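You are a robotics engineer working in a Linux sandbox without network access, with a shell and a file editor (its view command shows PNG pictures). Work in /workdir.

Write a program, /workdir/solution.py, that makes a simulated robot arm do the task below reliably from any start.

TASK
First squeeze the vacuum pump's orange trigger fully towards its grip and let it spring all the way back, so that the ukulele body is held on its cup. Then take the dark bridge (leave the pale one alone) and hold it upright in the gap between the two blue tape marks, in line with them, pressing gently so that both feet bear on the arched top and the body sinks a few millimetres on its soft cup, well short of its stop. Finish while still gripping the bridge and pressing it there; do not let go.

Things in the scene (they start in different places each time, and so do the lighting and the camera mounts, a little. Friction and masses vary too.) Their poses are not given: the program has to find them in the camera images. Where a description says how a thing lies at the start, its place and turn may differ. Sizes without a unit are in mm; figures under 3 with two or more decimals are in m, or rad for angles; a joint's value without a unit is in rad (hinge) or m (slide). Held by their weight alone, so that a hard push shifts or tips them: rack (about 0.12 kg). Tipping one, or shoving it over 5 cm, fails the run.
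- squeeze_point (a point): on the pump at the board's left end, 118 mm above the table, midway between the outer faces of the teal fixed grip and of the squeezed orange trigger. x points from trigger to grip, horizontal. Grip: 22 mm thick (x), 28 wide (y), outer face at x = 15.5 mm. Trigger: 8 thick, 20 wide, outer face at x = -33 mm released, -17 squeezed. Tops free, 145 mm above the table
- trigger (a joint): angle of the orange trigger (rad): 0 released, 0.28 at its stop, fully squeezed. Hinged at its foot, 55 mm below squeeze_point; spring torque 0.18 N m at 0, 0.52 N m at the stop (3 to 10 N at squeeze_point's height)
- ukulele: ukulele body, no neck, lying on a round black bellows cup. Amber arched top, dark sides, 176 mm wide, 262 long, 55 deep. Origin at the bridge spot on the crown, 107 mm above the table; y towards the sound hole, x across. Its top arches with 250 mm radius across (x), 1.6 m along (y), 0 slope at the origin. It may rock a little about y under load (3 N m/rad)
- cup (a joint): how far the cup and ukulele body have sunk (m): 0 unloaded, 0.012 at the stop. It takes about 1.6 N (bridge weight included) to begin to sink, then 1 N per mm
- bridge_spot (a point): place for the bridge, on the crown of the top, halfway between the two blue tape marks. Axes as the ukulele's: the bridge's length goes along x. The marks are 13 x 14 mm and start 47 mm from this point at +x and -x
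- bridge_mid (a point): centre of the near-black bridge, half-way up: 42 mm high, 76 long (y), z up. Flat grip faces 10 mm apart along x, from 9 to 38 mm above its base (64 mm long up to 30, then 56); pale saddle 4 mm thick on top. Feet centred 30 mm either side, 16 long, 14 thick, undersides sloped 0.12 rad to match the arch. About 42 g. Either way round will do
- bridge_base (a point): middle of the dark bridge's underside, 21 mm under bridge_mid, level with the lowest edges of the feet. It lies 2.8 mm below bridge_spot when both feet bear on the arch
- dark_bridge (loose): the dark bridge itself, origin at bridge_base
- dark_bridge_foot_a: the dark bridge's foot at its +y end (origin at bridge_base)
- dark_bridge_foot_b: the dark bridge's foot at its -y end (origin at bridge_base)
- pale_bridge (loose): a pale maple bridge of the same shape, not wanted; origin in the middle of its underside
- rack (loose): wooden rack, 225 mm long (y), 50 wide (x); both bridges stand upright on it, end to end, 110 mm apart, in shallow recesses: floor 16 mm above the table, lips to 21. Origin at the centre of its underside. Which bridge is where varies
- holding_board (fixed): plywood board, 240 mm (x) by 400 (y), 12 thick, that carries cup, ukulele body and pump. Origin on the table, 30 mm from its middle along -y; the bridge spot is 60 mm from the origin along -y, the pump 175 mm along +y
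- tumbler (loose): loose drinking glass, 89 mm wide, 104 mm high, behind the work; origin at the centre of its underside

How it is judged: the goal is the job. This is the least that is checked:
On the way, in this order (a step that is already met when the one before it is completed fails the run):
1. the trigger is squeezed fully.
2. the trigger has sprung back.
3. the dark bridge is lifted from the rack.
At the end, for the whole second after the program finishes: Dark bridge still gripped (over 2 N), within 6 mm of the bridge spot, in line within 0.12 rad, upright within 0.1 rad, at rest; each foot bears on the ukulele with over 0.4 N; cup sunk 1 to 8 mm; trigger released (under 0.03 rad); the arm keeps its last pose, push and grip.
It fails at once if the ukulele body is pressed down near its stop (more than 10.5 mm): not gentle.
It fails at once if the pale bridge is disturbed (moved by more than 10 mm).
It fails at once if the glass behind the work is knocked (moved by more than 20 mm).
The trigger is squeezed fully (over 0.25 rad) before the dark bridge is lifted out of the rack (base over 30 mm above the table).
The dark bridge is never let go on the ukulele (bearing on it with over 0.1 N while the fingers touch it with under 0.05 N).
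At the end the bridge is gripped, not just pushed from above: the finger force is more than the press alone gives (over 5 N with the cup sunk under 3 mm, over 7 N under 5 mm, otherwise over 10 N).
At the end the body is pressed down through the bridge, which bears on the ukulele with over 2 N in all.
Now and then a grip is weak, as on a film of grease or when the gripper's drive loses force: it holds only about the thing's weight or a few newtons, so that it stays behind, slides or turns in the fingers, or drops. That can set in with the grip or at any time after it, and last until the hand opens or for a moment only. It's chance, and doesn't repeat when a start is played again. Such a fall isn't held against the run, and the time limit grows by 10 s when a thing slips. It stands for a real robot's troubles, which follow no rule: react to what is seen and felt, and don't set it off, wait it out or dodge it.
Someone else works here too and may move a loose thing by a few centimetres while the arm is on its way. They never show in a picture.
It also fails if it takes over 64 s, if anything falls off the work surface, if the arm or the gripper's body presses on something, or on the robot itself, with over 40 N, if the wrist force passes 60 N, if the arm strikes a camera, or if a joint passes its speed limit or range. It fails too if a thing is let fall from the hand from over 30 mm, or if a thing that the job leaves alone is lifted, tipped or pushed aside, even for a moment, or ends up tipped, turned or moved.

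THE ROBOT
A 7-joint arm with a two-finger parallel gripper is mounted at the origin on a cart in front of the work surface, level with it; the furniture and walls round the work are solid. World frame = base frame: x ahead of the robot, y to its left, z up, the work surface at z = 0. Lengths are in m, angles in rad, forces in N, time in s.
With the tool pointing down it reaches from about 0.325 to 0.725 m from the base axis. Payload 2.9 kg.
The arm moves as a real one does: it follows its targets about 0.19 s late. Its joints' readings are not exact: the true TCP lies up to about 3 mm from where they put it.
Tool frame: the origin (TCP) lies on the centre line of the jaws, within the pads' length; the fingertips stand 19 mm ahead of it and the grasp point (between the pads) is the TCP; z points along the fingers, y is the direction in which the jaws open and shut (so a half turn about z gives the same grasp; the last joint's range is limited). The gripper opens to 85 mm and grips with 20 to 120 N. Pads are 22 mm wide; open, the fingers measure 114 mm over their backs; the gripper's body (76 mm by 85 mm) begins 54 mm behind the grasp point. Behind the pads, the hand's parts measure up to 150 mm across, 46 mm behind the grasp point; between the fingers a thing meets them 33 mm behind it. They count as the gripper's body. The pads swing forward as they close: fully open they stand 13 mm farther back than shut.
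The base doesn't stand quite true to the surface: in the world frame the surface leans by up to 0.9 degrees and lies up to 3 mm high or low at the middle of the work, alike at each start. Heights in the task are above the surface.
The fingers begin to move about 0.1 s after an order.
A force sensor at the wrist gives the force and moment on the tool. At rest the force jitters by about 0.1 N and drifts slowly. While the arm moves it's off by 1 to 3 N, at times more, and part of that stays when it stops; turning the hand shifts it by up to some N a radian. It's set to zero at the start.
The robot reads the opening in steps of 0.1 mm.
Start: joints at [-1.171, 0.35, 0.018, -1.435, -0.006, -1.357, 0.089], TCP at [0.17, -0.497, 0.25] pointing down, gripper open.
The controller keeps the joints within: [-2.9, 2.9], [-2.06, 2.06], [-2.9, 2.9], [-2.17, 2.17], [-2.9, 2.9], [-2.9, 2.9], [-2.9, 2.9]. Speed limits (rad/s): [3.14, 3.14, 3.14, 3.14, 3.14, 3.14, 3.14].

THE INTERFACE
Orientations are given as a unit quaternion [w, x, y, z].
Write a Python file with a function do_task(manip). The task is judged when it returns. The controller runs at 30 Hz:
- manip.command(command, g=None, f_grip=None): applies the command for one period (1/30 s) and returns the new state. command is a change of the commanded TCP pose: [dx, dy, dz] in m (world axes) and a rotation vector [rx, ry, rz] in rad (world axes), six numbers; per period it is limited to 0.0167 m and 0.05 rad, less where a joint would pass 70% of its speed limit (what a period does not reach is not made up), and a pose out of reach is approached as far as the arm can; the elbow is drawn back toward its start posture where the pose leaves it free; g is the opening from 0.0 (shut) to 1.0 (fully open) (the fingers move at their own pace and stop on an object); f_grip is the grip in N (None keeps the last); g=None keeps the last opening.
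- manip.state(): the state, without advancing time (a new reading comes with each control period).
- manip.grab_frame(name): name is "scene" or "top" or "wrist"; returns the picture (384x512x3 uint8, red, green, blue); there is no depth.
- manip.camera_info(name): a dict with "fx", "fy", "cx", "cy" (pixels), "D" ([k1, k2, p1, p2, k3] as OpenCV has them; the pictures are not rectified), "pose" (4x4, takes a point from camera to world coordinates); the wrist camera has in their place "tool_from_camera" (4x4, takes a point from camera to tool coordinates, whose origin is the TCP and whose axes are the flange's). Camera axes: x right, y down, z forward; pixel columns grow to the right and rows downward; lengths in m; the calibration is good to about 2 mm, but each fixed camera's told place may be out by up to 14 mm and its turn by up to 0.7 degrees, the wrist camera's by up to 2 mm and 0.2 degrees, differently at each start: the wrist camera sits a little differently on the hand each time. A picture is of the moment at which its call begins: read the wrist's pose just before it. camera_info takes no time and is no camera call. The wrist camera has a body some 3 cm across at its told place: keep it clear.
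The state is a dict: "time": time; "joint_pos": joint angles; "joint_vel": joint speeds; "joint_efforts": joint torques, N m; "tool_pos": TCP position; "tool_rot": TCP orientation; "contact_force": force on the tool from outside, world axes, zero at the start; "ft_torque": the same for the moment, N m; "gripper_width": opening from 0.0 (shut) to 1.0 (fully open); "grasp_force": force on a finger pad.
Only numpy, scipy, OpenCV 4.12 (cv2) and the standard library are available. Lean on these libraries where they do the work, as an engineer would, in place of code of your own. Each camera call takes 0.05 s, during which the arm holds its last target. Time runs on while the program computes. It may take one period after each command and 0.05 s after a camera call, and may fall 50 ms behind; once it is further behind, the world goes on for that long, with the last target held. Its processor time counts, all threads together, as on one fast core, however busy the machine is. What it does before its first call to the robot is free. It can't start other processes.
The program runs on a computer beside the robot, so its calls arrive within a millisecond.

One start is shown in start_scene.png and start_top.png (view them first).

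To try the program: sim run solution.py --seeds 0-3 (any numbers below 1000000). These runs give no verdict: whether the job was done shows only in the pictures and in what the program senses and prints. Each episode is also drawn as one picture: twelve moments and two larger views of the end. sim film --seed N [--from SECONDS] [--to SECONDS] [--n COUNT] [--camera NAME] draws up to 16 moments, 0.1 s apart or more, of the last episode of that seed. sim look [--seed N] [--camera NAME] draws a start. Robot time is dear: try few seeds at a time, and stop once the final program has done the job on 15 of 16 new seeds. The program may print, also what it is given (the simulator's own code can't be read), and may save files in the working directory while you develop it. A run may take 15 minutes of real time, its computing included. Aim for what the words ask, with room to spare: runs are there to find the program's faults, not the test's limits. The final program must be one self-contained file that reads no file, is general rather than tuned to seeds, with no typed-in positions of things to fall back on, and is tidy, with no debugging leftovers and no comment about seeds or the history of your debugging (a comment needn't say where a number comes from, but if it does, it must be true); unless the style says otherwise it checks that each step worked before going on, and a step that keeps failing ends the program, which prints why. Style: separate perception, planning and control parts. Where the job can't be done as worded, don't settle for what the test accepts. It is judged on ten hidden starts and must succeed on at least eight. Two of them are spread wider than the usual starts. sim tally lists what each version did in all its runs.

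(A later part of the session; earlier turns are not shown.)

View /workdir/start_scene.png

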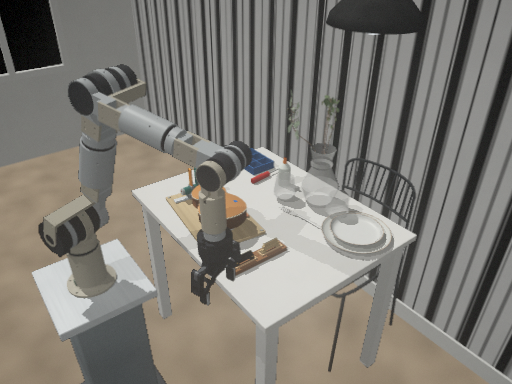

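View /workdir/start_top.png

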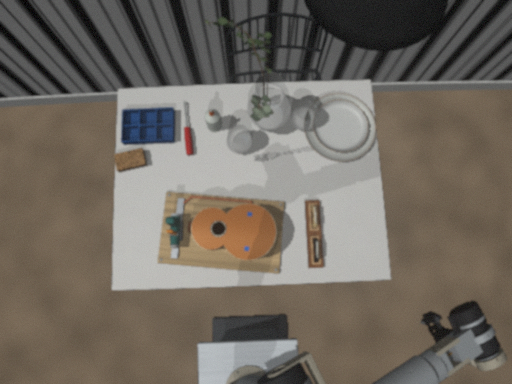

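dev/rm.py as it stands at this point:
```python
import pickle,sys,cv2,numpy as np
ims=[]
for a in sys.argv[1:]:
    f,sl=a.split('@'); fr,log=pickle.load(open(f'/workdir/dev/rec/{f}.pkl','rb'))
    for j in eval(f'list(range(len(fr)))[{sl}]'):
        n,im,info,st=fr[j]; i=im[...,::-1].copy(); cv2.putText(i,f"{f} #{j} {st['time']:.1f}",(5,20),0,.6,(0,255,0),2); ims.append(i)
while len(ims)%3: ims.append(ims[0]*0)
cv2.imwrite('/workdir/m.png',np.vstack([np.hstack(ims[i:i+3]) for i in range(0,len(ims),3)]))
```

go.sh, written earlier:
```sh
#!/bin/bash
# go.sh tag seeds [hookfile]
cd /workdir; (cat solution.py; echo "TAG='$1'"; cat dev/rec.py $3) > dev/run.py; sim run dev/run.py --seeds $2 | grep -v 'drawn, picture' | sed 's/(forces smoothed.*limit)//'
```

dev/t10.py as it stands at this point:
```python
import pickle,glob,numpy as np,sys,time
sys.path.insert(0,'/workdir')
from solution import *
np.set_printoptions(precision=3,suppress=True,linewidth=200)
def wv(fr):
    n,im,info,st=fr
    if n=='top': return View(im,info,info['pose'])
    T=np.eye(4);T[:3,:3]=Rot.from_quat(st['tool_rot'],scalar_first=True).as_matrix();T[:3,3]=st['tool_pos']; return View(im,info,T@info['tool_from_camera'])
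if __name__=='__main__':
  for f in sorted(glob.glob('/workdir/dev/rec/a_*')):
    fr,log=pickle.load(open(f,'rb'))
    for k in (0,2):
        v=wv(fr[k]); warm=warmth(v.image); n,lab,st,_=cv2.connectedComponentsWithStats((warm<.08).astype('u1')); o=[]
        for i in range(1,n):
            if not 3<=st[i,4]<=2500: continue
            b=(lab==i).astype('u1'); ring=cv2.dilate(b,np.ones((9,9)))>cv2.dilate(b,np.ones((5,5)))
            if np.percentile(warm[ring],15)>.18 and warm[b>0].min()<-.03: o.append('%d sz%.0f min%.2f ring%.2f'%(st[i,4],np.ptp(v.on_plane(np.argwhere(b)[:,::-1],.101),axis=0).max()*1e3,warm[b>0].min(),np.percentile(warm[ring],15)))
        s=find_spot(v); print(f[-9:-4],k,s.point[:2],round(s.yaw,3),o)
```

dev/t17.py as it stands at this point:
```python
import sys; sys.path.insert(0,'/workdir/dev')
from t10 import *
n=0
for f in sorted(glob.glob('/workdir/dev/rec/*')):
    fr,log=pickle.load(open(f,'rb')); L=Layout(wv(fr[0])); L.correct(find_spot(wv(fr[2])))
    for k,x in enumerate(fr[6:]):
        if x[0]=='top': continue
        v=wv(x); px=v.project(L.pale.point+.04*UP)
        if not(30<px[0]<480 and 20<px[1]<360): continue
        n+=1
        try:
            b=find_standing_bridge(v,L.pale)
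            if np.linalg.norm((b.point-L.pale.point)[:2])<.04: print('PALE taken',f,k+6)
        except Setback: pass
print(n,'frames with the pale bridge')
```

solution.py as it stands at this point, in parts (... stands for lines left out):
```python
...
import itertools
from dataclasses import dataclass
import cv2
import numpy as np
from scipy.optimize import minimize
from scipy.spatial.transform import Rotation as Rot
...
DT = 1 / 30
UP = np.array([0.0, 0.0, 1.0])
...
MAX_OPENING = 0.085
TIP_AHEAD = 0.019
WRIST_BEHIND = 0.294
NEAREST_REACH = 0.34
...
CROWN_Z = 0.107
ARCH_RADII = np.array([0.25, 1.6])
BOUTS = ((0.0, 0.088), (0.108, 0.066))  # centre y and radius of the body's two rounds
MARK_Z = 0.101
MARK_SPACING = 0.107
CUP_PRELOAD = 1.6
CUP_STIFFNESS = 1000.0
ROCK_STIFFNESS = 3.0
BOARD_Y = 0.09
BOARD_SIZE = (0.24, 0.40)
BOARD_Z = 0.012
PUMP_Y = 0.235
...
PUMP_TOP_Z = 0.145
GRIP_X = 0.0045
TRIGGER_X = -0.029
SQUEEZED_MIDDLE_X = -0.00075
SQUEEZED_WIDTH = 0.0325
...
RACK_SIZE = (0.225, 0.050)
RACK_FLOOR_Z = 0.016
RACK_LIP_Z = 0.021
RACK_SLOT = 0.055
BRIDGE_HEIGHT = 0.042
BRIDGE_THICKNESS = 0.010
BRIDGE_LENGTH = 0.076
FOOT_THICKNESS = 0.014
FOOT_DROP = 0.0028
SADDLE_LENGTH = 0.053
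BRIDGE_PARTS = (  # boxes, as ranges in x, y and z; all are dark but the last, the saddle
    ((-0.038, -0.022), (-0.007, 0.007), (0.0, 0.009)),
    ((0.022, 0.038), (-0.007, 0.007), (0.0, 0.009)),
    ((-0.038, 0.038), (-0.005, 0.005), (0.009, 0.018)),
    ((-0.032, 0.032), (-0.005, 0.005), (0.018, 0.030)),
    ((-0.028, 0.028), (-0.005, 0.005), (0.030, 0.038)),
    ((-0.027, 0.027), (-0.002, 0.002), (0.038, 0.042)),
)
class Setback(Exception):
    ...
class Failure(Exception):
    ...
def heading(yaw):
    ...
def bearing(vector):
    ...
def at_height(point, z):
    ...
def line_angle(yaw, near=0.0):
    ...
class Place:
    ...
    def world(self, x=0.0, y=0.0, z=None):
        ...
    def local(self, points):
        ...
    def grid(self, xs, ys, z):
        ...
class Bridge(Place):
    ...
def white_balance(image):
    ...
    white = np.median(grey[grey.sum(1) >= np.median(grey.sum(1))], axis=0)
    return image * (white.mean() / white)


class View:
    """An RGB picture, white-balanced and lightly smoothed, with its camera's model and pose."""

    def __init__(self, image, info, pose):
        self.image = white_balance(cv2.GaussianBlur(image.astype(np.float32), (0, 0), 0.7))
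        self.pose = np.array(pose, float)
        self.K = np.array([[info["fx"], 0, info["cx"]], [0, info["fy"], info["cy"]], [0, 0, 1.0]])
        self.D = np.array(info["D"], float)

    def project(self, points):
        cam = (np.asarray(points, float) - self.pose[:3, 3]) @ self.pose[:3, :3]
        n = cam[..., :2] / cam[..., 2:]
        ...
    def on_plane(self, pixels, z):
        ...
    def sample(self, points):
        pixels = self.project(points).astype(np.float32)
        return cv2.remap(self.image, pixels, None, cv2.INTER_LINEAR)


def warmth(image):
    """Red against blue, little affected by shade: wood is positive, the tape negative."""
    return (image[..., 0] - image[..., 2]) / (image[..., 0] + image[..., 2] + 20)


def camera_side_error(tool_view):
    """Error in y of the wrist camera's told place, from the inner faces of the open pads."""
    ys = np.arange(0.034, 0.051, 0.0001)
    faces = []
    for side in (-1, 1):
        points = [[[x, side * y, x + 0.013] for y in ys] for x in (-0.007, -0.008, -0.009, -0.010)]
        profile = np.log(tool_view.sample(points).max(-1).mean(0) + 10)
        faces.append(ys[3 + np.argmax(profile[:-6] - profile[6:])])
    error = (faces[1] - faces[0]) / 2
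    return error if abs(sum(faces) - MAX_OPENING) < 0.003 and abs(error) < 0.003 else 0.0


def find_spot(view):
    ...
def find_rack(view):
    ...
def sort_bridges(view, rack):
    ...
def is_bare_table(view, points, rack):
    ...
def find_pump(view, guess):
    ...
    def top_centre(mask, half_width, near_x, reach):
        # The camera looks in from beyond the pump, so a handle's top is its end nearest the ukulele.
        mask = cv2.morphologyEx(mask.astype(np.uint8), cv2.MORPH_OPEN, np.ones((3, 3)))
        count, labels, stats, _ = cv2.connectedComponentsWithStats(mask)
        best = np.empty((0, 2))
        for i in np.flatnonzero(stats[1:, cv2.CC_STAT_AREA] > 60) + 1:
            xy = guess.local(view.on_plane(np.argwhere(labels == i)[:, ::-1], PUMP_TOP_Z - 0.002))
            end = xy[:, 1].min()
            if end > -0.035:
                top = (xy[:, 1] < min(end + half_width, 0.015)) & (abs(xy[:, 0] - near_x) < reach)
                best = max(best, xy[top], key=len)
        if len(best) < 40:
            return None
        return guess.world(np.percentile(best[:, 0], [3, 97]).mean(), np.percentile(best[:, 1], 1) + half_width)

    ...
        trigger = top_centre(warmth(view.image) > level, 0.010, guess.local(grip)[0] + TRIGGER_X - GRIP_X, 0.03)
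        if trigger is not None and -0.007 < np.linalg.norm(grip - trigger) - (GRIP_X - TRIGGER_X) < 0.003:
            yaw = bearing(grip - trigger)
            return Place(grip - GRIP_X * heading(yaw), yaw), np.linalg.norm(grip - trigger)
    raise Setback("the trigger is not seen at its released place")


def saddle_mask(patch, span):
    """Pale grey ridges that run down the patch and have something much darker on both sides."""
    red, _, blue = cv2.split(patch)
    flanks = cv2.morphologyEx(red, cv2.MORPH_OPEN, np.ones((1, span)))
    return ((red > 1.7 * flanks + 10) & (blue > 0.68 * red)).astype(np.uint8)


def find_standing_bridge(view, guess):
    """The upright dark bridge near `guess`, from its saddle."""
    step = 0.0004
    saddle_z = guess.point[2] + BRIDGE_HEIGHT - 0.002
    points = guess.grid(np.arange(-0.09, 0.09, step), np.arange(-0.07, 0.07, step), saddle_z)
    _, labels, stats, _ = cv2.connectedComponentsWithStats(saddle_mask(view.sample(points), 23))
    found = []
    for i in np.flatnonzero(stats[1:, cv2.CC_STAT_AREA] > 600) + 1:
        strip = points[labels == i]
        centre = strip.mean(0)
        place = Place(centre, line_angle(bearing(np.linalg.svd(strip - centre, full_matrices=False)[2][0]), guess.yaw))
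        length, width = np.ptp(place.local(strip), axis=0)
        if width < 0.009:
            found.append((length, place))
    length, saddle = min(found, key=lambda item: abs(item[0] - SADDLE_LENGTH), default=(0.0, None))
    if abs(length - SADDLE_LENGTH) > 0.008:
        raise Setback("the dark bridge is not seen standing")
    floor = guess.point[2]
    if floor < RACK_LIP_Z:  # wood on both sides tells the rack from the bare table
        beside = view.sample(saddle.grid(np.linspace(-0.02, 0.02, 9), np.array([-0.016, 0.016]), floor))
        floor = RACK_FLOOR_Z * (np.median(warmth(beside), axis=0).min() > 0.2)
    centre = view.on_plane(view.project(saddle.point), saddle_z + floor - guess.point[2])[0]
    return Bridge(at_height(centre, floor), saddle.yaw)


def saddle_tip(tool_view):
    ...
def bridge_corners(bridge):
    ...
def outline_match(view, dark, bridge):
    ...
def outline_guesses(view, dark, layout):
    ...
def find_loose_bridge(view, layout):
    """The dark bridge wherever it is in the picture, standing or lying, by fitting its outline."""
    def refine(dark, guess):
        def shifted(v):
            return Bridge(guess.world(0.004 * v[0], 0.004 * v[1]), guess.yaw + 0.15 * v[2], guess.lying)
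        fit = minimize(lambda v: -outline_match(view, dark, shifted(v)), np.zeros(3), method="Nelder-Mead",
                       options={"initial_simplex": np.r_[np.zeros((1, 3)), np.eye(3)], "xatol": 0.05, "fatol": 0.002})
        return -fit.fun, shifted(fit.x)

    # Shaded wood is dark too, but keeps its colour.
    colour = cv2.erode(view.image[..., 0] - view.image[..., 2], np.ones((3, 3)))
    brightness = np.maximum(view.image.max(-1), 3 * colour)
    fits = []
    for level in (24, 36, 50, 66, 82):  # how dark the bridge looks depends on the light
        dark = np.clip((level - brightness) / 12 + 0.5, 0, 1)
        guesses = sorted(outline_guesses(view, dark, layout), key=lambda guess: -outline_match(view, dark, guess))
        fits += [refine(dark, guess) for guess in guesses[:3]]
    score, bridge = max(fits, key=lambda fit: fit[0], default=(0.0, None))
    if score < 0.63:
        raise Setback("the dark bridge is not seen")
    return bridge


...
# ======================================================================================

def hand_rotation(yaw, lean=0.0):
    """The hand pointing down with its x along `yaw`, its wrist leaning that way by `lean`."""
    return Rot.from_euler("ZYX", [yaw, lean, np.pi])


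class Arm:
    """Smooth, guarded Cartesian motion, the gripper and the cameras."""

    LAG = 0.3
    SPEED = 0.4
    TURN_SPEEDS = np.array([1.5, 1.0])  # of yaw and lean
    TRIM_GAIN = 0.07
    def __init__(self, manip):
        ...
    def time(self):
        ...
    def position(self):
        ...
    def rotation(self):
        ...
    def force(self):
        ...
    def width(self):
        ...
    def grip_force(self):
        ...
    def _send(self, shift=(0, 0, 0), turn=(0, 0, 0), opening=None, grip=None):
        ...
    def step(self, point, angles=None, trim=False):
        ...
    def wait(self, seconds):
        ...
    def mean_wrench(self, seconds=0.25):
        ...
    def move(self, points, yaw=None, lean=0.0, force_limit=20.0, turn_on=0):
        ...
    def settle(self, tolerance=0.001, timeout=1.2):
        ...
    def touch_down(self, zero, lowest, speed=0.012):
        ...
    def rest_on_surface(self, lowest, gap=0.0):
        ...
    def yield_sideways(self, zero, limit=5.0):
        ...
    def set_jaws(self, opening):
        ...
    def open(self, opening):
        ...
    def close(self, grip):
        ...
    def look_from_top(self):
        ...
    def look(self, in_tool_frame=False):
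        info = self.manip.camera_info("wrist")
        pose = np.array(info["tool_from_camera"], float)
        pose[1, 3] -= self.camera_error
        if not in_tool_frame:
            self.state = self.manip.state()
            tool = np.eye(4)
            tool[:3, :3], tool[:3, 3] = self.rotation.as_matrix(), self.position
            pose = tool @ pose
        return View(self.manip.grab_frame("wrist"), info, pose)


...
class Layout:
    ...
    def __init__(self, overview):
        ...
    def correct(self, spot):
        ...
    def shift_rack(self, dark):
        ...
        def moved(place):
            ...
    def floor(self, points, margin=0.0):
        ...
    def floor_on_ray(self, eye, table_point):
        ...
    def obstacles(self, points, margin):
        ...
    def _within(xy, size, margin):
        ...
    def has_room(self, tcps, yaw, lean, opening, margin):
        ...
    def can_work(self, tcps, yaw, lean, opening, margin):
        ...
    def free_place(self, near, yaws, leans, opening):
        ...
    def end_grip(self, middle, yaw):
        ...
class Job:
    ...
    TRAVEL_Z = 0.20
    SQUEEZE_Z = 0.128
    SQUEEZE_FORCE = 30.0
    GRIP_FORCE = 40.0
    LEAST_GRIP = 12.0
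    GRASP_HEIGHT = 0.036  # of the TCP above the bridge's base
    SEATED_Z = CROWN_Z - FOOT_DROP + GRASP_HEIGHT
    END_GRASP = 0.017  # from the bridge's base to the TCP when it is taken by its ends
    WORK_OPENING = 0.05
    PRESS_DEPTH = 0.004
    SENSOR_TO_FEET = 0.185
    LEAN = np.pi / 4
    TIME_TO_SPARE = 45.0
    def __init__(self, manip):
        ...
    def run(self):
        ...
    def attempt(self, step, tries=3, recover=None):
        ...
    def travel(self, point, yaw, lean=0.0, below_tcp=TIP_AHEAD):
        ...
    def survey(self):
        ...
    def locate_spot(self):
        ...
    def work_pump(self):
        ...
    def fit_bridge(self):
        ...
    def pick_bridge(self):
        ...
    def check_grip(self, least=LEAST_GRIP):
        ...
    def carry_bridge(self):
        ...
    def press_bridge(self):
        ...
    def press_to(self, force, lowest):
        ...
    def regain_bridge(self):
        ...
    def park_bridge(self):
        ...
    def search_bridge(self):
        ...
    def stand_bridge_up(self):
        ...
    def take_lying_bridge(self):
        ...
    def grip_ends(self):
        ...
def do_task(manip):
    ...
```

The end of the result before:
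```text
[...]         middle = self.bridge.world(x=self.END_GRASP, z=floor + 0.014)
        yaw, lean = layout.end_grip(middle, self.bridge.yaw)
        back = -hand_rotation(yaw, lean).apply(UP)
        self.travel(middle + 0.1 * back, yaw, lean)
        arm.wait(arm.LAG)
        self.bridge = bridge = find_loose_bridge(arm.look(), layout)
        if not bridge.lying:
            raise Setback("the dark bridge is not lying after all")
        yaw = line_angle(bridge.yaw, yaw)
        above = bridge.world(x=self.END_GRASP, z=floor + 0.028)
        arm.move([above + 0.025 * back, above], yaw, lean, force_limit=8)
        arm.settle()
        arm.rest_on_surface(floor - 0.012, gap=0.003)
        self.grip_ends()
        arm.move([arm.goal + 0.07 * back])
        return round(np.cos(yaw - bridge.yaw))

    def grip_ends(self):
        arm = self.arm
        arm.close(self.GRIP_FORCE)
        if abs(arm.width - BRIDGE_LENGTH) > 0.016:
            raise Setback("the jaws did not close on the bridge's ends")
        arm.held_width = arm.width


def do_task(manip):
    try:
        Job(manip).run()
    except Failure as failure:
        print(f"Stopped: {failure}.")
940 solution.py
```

```bash
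cd /workdir; sed -i 's/        count, labels, stats, _ = cv2.connectedComponentsWithStats(mask)/        _, labels, stats, _ = cv2.connectedComponentsWithStats(mask)/' solution.py; grep -n "print(" solution.py; sim run solution.py --seeds 2000-2015 | sed 's/(forces smoothed.*limit)//' | grep -v printed:
```

```text
682:                print(f"{self.arm.time:.1f} s, {name}: {reason}")
819:        print(f"Done: pressing with {load[2]:.1f} N, sunk {sunk * 1000:.1f} mm, gripping with {arm.grip_force:.0f} N.")
842:                print(f"{arm.time:.1f} s, park bridge: {setback}")
940:        print(f"Stopped: {failure}.")
seed 2000: ran (16.47 s)
  peaks : {'wrist_N': 10.23, 'joint_speed': 0.37}
    13.3 s, fit bridge: the dark bridge is not seen standing
    Stopped: the dark bridge lies where the hand has no room.
seed 2001: ran (25.22 s)
  peaks : {'wrist_N': 13.05, 'joint_speed': 0.33}
    Done: pressing with 5.8 N, sunk 4.1 mm, gripping with 45 N.
seed 2002: ran (23.72 s)
  peaks : {'wrist_N': 9.35, 'joint_speed': 0.35}
    Done: pressing with 5.7 N, sunk 3.8 mm, gripping with 45 N.
seed 2003: ran (24.52 s)
  peaks : {'wrist_N': 12.05, 'joint_speed': 0.32}
    Done: pressing with 5.9 N, sunk 4.4 mm, gripping with 45 N.
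seed 2004: ran (23.65 s)
  peaks : {'wrist_N': 11.44, 'joint_speed': 0.32}
    Done: pressing with 5.7 N, sunk 3.7 mm, gripping with 45 N.
seed 2005: ran (23.72 s)
  peaks : {'wrist_N': 12.27, 'joint_speed': 0.33}
    Done: pressing with 5.8 N, sunk 4.0 mm, gripping with 45 N.
seed 2006: ran (31.24 s, 0.09 s of it while the program computed)
  peaks : {'wrist_N': 8.98, 'joint_speed': 0.38}
    17.8 s, fit bridge: the dark bridge keeps moving
    Done: pressing with 5.8 N, sunk 4.1 mm, gripping with 45 N.
seed 2007: ran (24.43 s, 0.05 s of it while the program computed)
  peaks : {'wrist_N': 10.06, 'joint_speed': 0.34}
    Done: pressing with 6.0 N, sunk 4.0 mm, gripping with 45 N.
seed 2008: ran (22.52 s)
  peaks : {'wrist_N': 11.67, 'joint_speed': 0.35}
    Done: pressing with 5.7 N, sunk 3.8 mm, gripping with 45 N.
seed 2009: ran (23.02 s)
  peaks : {'wrist_N': 10.72, 'joint_speed': 0.33}
    Done: pressing with 5.7 N, sunk 3.8 mm, gripping with 45 N.
seed 2010: ran (23.48 s)
  peaks : {'wrist_N': 12.38, 'joint_speed': 0.35}
    Done: pressing with 5.6 N, sunk 4.0 mm, gripping with 45 N.
seed 2011: ran (30.23 s)
  peaks : {'wrist_N': 12.02, 'joint_speed': 0.33}
    16.3 s, fit bridge: the grip is weak (10 N)
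    Done: pressing with 5.8 N, sunk 3.9 mm, gripping with 45 N.
seed 2012: ran (22.05 s)
  peaks : {'wrist_N': 11.88, 'joint_speed': 0.33}
    Done: pressing with 5.6 N, sunk 3.8 mm, gripping with 45 N.
seed 2013: ran (23.38 s)
  peaks : {'wrist_N': 11.76, 'joint_speed': 0.31}
    Done: pressing with 5.7 N, sunk 3.9 mm, gripping with 45 N.
seed 2014: ran (23.52 s)
  peaks : {'wrist_N': 12.07, 'joint_speed': 0.32}
    Done: pressing with 5.7 N, sunk 3.9 mm, gripping with 45 N.
seed 2015: ran (21.72 s)
  peaks : {'wrist_N': 11.5, 'joint_speed': 0.32}
    Done: pressing with 5.6 N, sunk 3.8 mm, gripping with 45 N.
seed 2000 drawn, picture: /workdir/pics/film_66_2000.png
seed 2001 drawn, picture: /workdir/pics/film_66_2001.png
seed 2002 drawn, picture: /workdir/pics/film_66_2002.png
seed 2003 drawn, picture: /workdir/pics/film_66_2003.png
seed 2004 drawn, picture: /workdir/pics/film_66_2004.png
seed 2005 drawn, picture: /workdir/pics/film_66_2005.png
seed 2006 drawn, picture: /workdir/pics/film_66_2006.png
seed 2007 drawn, picture: /workdir/pics/film_66_2007.png
seed 2008 drawn, picture: /workdir/pics/film_66_2008.png
seed 2009 drawn, picture: /workdir/pics/film_66_2009.png
seed 2010 drawn, picture: /workdir/pics/film_66_2010.png
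seed 2011 drawn, picture: /workdir/pics/film_66_2011.png
seed 2012 drawn, picture: /workdir/pics/film_66_2012.png
seed 2013 drawn, picture: /workdir/pics/film_66_2013.png
seed 2014 drawn, picture: /workdir/pics/film_66_2014.png
seed 2015 drawn, picture: /workdir/pics/film_66_2015.png
16 run
```

```bash
cd /workdir; dev/go.sh f0 2000-2000; dev/go.sh f6 2006-2006; python3 dev/rm.py $(basename dev/rec/f0_* .pkl)@0:1 $(basename dev/rec/f0_* .pkl)@6:8 $(basename dev/rec/f6_* .pkl)@6:12
```

View /workdir/m.png

```text
seed 2000: ran (16.47 s)
  peaks : {'wrist_N': 10.23, 'joint_speed': 0.37}
  printed:
    13.3 s, fit bridge: the dark bridge is not seen standing
    Stopped: the dark bridge lies where the hand has no room.
    rec f0_45167
1 run
seed 2006: ran (31.31 s, 0.12 s of it while the program computed)
  peaks : {'wrist_N': 8.98, 'joint_speed': 0.38}
  printed:
    17.8 s, fit bridge: the dark bridge keeps moving
    Done: pressing with 5.8 N, sunk 4.1 mm, gripping with 45 N.
    rec f6_85533
1 run
```

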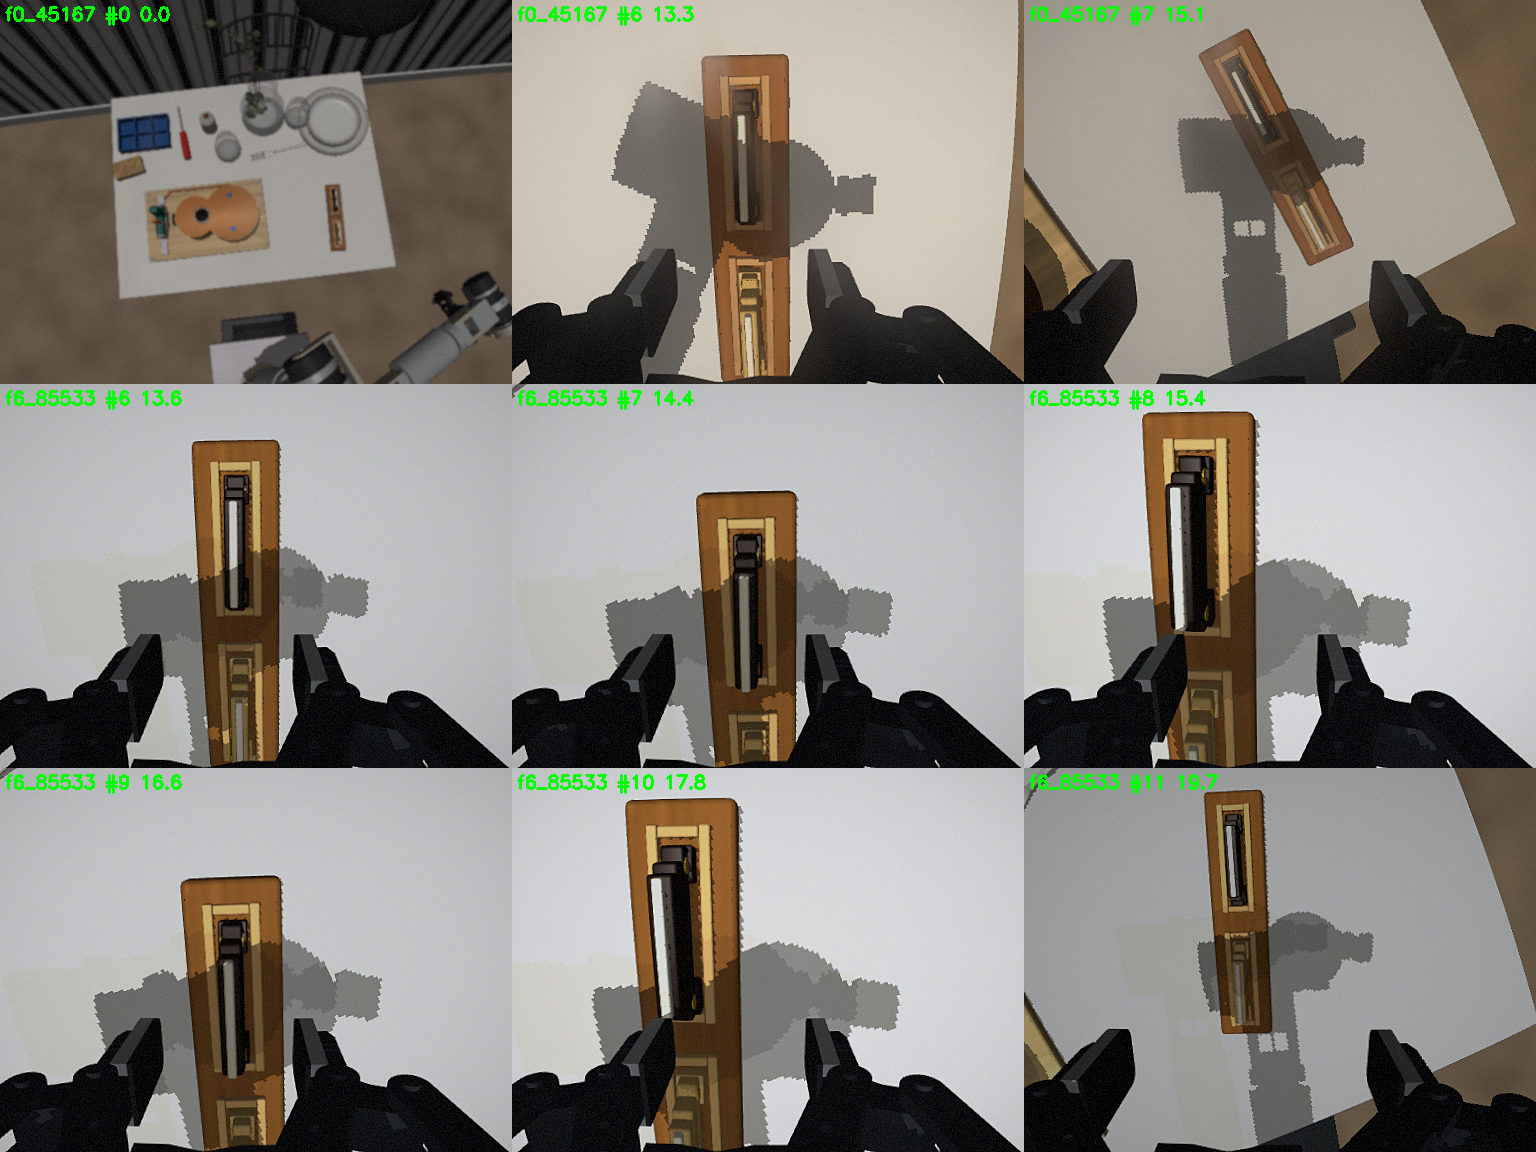

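```bash
cd /workdir; cat > dev/t18.py <<'E'
import sys; sys.path.insert(0,'/workdir/dev')
from t10 import *
out=[]
for f,k in (('f0_45167',6),('f6_85533',7),('f6_85533',8)):
    fr,log=pickle.load(open(f'/workdir/dev/rec/{f}.pkl','rb')); L=Layout(wv(fr[0])); L.correct(find_spot(wv(fr[2]))); v=wv(fr[k])
    p=v.sample(L.dark.grid(np.arange(-.09,.09,.0004),np.arange(-.05,.05,.0004),.056))
    out+=[np.clip(p[...,::-1],0,255).astype('u1'),cv2.cvtColor(saddle_mask(p,23)*255,8)]
    if k==6:
        for r in (125,150,200): print(v.image[r,214:250:2].round().astype(int).T)
cv2.imwrite('/workdir/m.png',np.hstack(out))
E
python3 dev/t18.py
```

View /workdir/m.png

```text
[[ 99  99  89  78  81  85 145 192 192 158  87  82  72  63  73  86 133 109]
 [ 80  79  71  63  67  71 143 197 197 152  74  69  57  51  55  62  89  74]
 [ 63  63  55  53  60  61 130 182 184 140  63  59  48  42  44  45  54  49]]
[[ 88  90  87  74  62  62  84 104 104 102  78  67  67  67  71  84  83  81]
 [ 72  73  71  59  51  52  77  98  96  95  70  57  57  57  60  64  66  62]
 [ 53  56  55  49  45  42  69  88  88  87  61  49  49  50  50  51  53  49]]
[[ 80  83  84  82  53  32  38  94 102 102  95  53  42  42  47  49  47  61]
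 [ 62  65  65  64  39  25  31  92  99  98  91  48  33  33  40  39  40  47]
 [ 44  46  46  47  28  22  27  85  91  90  84  43  28  27  35  38  30  35]]
```

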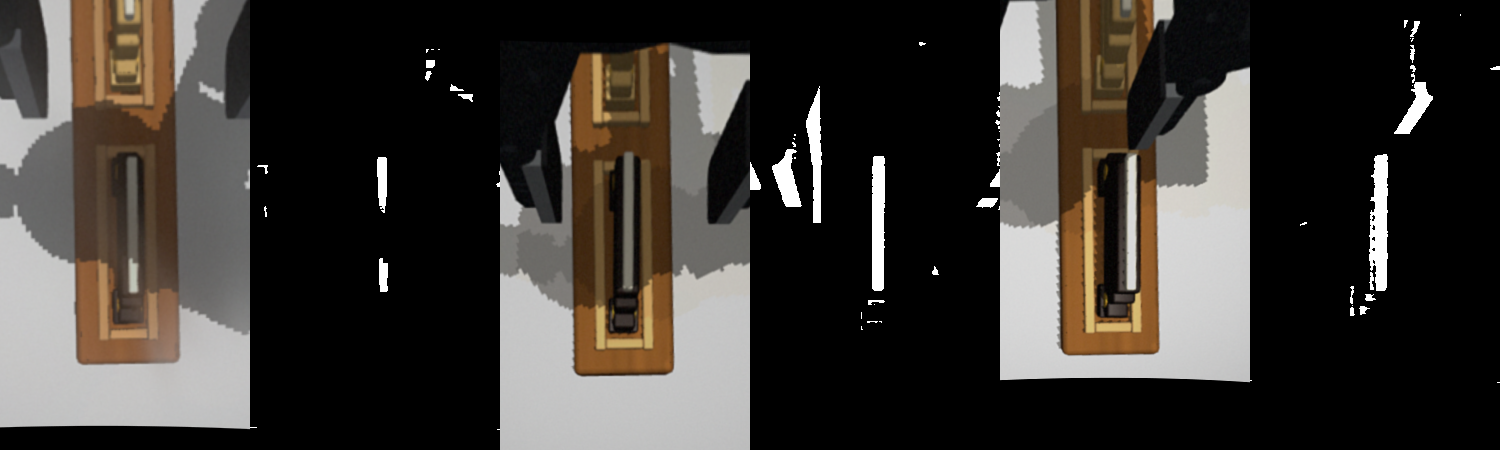

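```bash
cd /workdir; cp solution.py dev/v3.py; python3 - <<'E'
s=open('solution.py').read()
def rep(a,b):
    global s
    assert s.count(a)==1,(s.count(a),a); s=s.replace(a,b)
i=s.index("def saddle_mask"); j=s.index("def find_standing_bridge")
s=s[:i]+'''def saddle_mask(patch, span):
    """Grey ridges that run down the patch between dark flanks; glare on the lens changes their height little."""
    light = lightness(patch)
    flanks = cv2.morphologyEx(light, cv2.MORPH_OPEN, np.ones((1, span)))
    return ((light - flanks > 22) & (flanks < 115) & (patch[..., 2] > 0.68 * patch[..., 0])).astype(np.uint8)


'''+s[j:]
rep("def camera_side_error",'''def lightness(image):
    """Low only on what is near black: shaded wood is dark too, but keeps its colour."""
    return np.maximum(image.max(-1), 3 * cv2.erode(image[..., 0] - image[..., 2], np.ones((3, 3))))


def camera_side_error''')
i=s.index("    # Shaded wood is dark too"); j=s.index("    fits = []")
s=s[:i]+"    light = lightness(view.image)\n"+s[j:]
rep("(level - brightness)","(level - light)"); rep("(24, 36, 50, 66, 82)","(24, 36, 50, 66, 82)")
rep("""    _, labels, stats, _ = cv2.connectedComponentsWithStats(saddle_mask(view.sample(points), 23))
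""","""    ridges = saddle_mask(view.sample(points), 23) * view.past_fingers(points)
    _, labels, stats, _ = cv2.connectedComponentsWithStats(cv2.morphologyEx(ridges, cv2.MORPH_OPEN, np.ones((5, 5))))
""")
rep("""    def __init__(self, image, info, pose):
""","""    def __init__(self, image, info, pose, fingers=()):
""")
rep("""        self.D = np.array(info["D"], float)
""","""        self.D = np.array(info["D"], float)
        self.clear = np.ones(image.shape[:2], np.uint8)
        for corners in fingers:
            cv2.fillConvexPoly(self.clear, cv2.convexHull(self.project(corners).astype(np.int32)), 0)
""")
rep("""        return cv2.remap(self.image, pixels, None, cv2.INTER_LINEAR)
""","""        return cv2.remap(self.image, pixels, None, cv2.INTER_LINEAR)

    def past_fingers(self, points):
        \"\"\"1 for points in the picture that the fingers do not hide, else 0.\"\"\"
        return cv2.remap(self.clear, self.project(points).astype(np.float32), None, cv2.INTER_NEAREST)
""")
i=s.index("        if not in_tool_frame:"); j=s.index("# =====",i)
s=s[:i]+'''        if in_tool_frame:
            return View(self.manip.grab_frame("wrist"), info, pose)
        self.state = self.manip.state()
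        tool = np.eye(4)
        tool[:3, :3], tool[:3, 3] = self.rotation.as_matrix(), self.position
        fingers = [self.position + self.rotation.apply(finger_corners(self.width, side)) for side in (-1, 1)]
        return View(self.manip.grab_frame("wrist"), info, tool @ pose, fingers)


'''+s[j:]
rep("class Arm:",'''def finger_corners(opening, side):
    """A box round one finger, in the tool frame."""
    return list(itertools.product((-0.014, 0.014), side * (opening / 2 + np.array([-0.003, 0.025])), (-0.04, 0.021)))


class Arm:''')
open('solution.py','w').write(s)
s=open('dev/t10.py').read()
s=s.replace("return View(im,info,T@info['tool_from_camera'])","return View(im,info,T@info['tool_from_camera'],[T[:3,3]+np.array(finger_corners(st['gripper_width']*.085,k))@T[:3,:3].T for k in(-1,1)])")
open('dev/t10.py','w').write(s)
E
cat > dev/t19.py <<'E'
import sys; sys.path.insert(0,'/workdir/dev')
from t10 import *
import v3
rng=np.random.default_rng(0); Y,X=np.mgrid[:384,:512]
def glare(x,A):
    c=(rng.uniform(200,270),rng.uniform(100,330)); g=A*np.exp(-((X-c[0])**2+(Y-c[1])**2)/2/50**2)[...,None]
    return (x[0],(x[1]*(1-g)+g*np.array([205,195,180])).astype('u1'),x[2],x[3])
from collections import Counter
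C=Counter(); D=[];TP=[]
for f in sorted(glob.glob('/workdir/dev/rec/*')):
    fr,log=pickle.load(open(f,'rb')); L=Layout(wv(fr[0])); L.correct(find_spot(wv(fr[2])))
    ref=None
    for k,x in enumerate(fr):
        if k<6 or x[0]=='top': continue
        w=x[3]['gripper_width']*85; z=x[3]['tool_pos'][2]
        if 45<w<55 and .07<z<.135 and 'mv' not in f:
            g=Bridge(x[3]['tool_pos']*[1,1,0]+(.016 if k<9 else 0.)*UP,bearing(Rot.from_quat(x[3]['tool_rot'],scalar_first=True).as_matrix()[:,0]))
            base=None
            for A in (0,.2,.35):
                try:
                    b=find_standing_bridge(wv(glare(x,A)),g); C[A,'ok']+=1
                    if base is None: base=b
                    elif abs(b.point-base.point).max()>.002: print('diff',f[17:],k,A,b.point-base.point)
                    if A==0:
                        try:
                            o=v3.find_standing_bridge(wv(x),g); d=np.r_[o.local(b.point),b.point[2]-o.point[2],b.yaw-o.yaw]; D.append(d)
                            if abs(d[:3]).max()>.0015: print('vs old',f[17:],k,d)
                        except v3.Setback: print('old failed',f[17:],k)
                except Setback: C[A,'fail']+=1; A==0 and print('fail',f[17:],k)
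            if k<8:
                try:
                    b=find_standing_bridge(wv(x),L.pale)
                    if np.linalg.norm(L.pale.local(b.point))<.04: print('PALE',f,k)
                except Setback: pass
        if 8<w<11:
            t=[saddle_tip(View(y[1],y[2],y[2]['tool_from_camera'])) for y in (x,glare(x,.2),glare(x,.35))]; o=v3.saddle_tip(View(x[1],x[2],x[2]['tool_from_camera']))
            if any(a is None for a in t+[o]): print('tip none',f[17:],k,t,o); continue
            TP.append([t[0][0]-o[0],t[1][0]-t[0][0],t[2][0]-t[0][0]])
            if np.abs(TP[-1]).max()>.0015: print('tip',f[17:],k,np.array(TP[-1])*1e3)
print(C,len(TP)); print(np.median(D,0)*1e3,np.percentile(np.abs(D),95,axis=0)*1e3,np.percentile(np.array(TP)*1e3,[5,50,95],axis=0))
E
python3 dev/t19.py
```

```text
diff a_55374.pkl 6 0.2 [-0.002  0.001 -0.016]
diff a_98070.pkl 7 0.35 [-0.007  0.004 -0.016]
diff b_38148.pkl 7 0.35 [-0.007  0.003 -0.016]
diff b_39591.pkl 6 0.2 [-0.004 -0.    -0.016]
diff b_51817.pkl 7 0.35 [-0.007 -0.    -0.016]
tip b_51817.pkl 10 [ 3.4 -0.4 -0.6]
diff b_51817.pkl 11 0.35 [-0.003  0.001 -0.016]
diff b_51817.pkl 12 0.35 [-0.007 -0.    -0.016]
tip b_51817.pkl 15 [ 2.2 -0.4 -0.4]
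diff b_51817.pkl 16 0.35 [-0.003  0.001 -0.016]
diff b_51817.pkl 17 0.35 [-0.007 -0.    -0.016]
tip b_51817.pkl 21 [-0.2 -0.8 -1.6]
diff d_34411.pkl 6 0.35 [-0.004  0.002 -0.016]
diff d_34411.pkl 7 0.35 [-0.006  0.001 -0.016]
diff d_55516.pkl 7 0.35 [-0.007  0.002 -0.016]
fail drop_4667.pkl 15
old failed f0_45167.pkl 6
diff f0_45167.pkl 6 0.35 [-0.005  0.001 -0.016]
vs old f6_85533.pkl 6 [ 0.002 -0.     0.    -0.005]
vs old f6_85533.pkl 7 [ 0.038  0.025  0.016 -0.035]
vs old f6_85533.pkl 8 [ 0.003 -0.     0.    -0.001]
vs old f6_85533.pkl 9 [ 0.035  0.026  0.016 -0.027]
vs old f6_85533.pkl 10 [ 0.004 -0.     0.    -0.005]
vs old f6_85533.pkl 12 [ 0.002 -0.     0.    -0.005]
fail stay_8305.pkl 12
diff tilt_98070.pkl 11 0.35 [-0.003  0.002 -0.016]
Counter({(0, 'ok'): 101, (0.2, 'ok'): 101, (0.35, 'ok'): 101, (0, 'fail'): 2, (0.2, 'fail'): 2, (0.35, 'fail'): 2}) 172
[ 0.041 -0.005  0.     0.209] [2.366 0.144 0.    9.155] [[-0.2  -0.2  -0.2 ]
 [ 0.    0.    0.  ]
 [ 0.4   0.09  0.2 ]]
```

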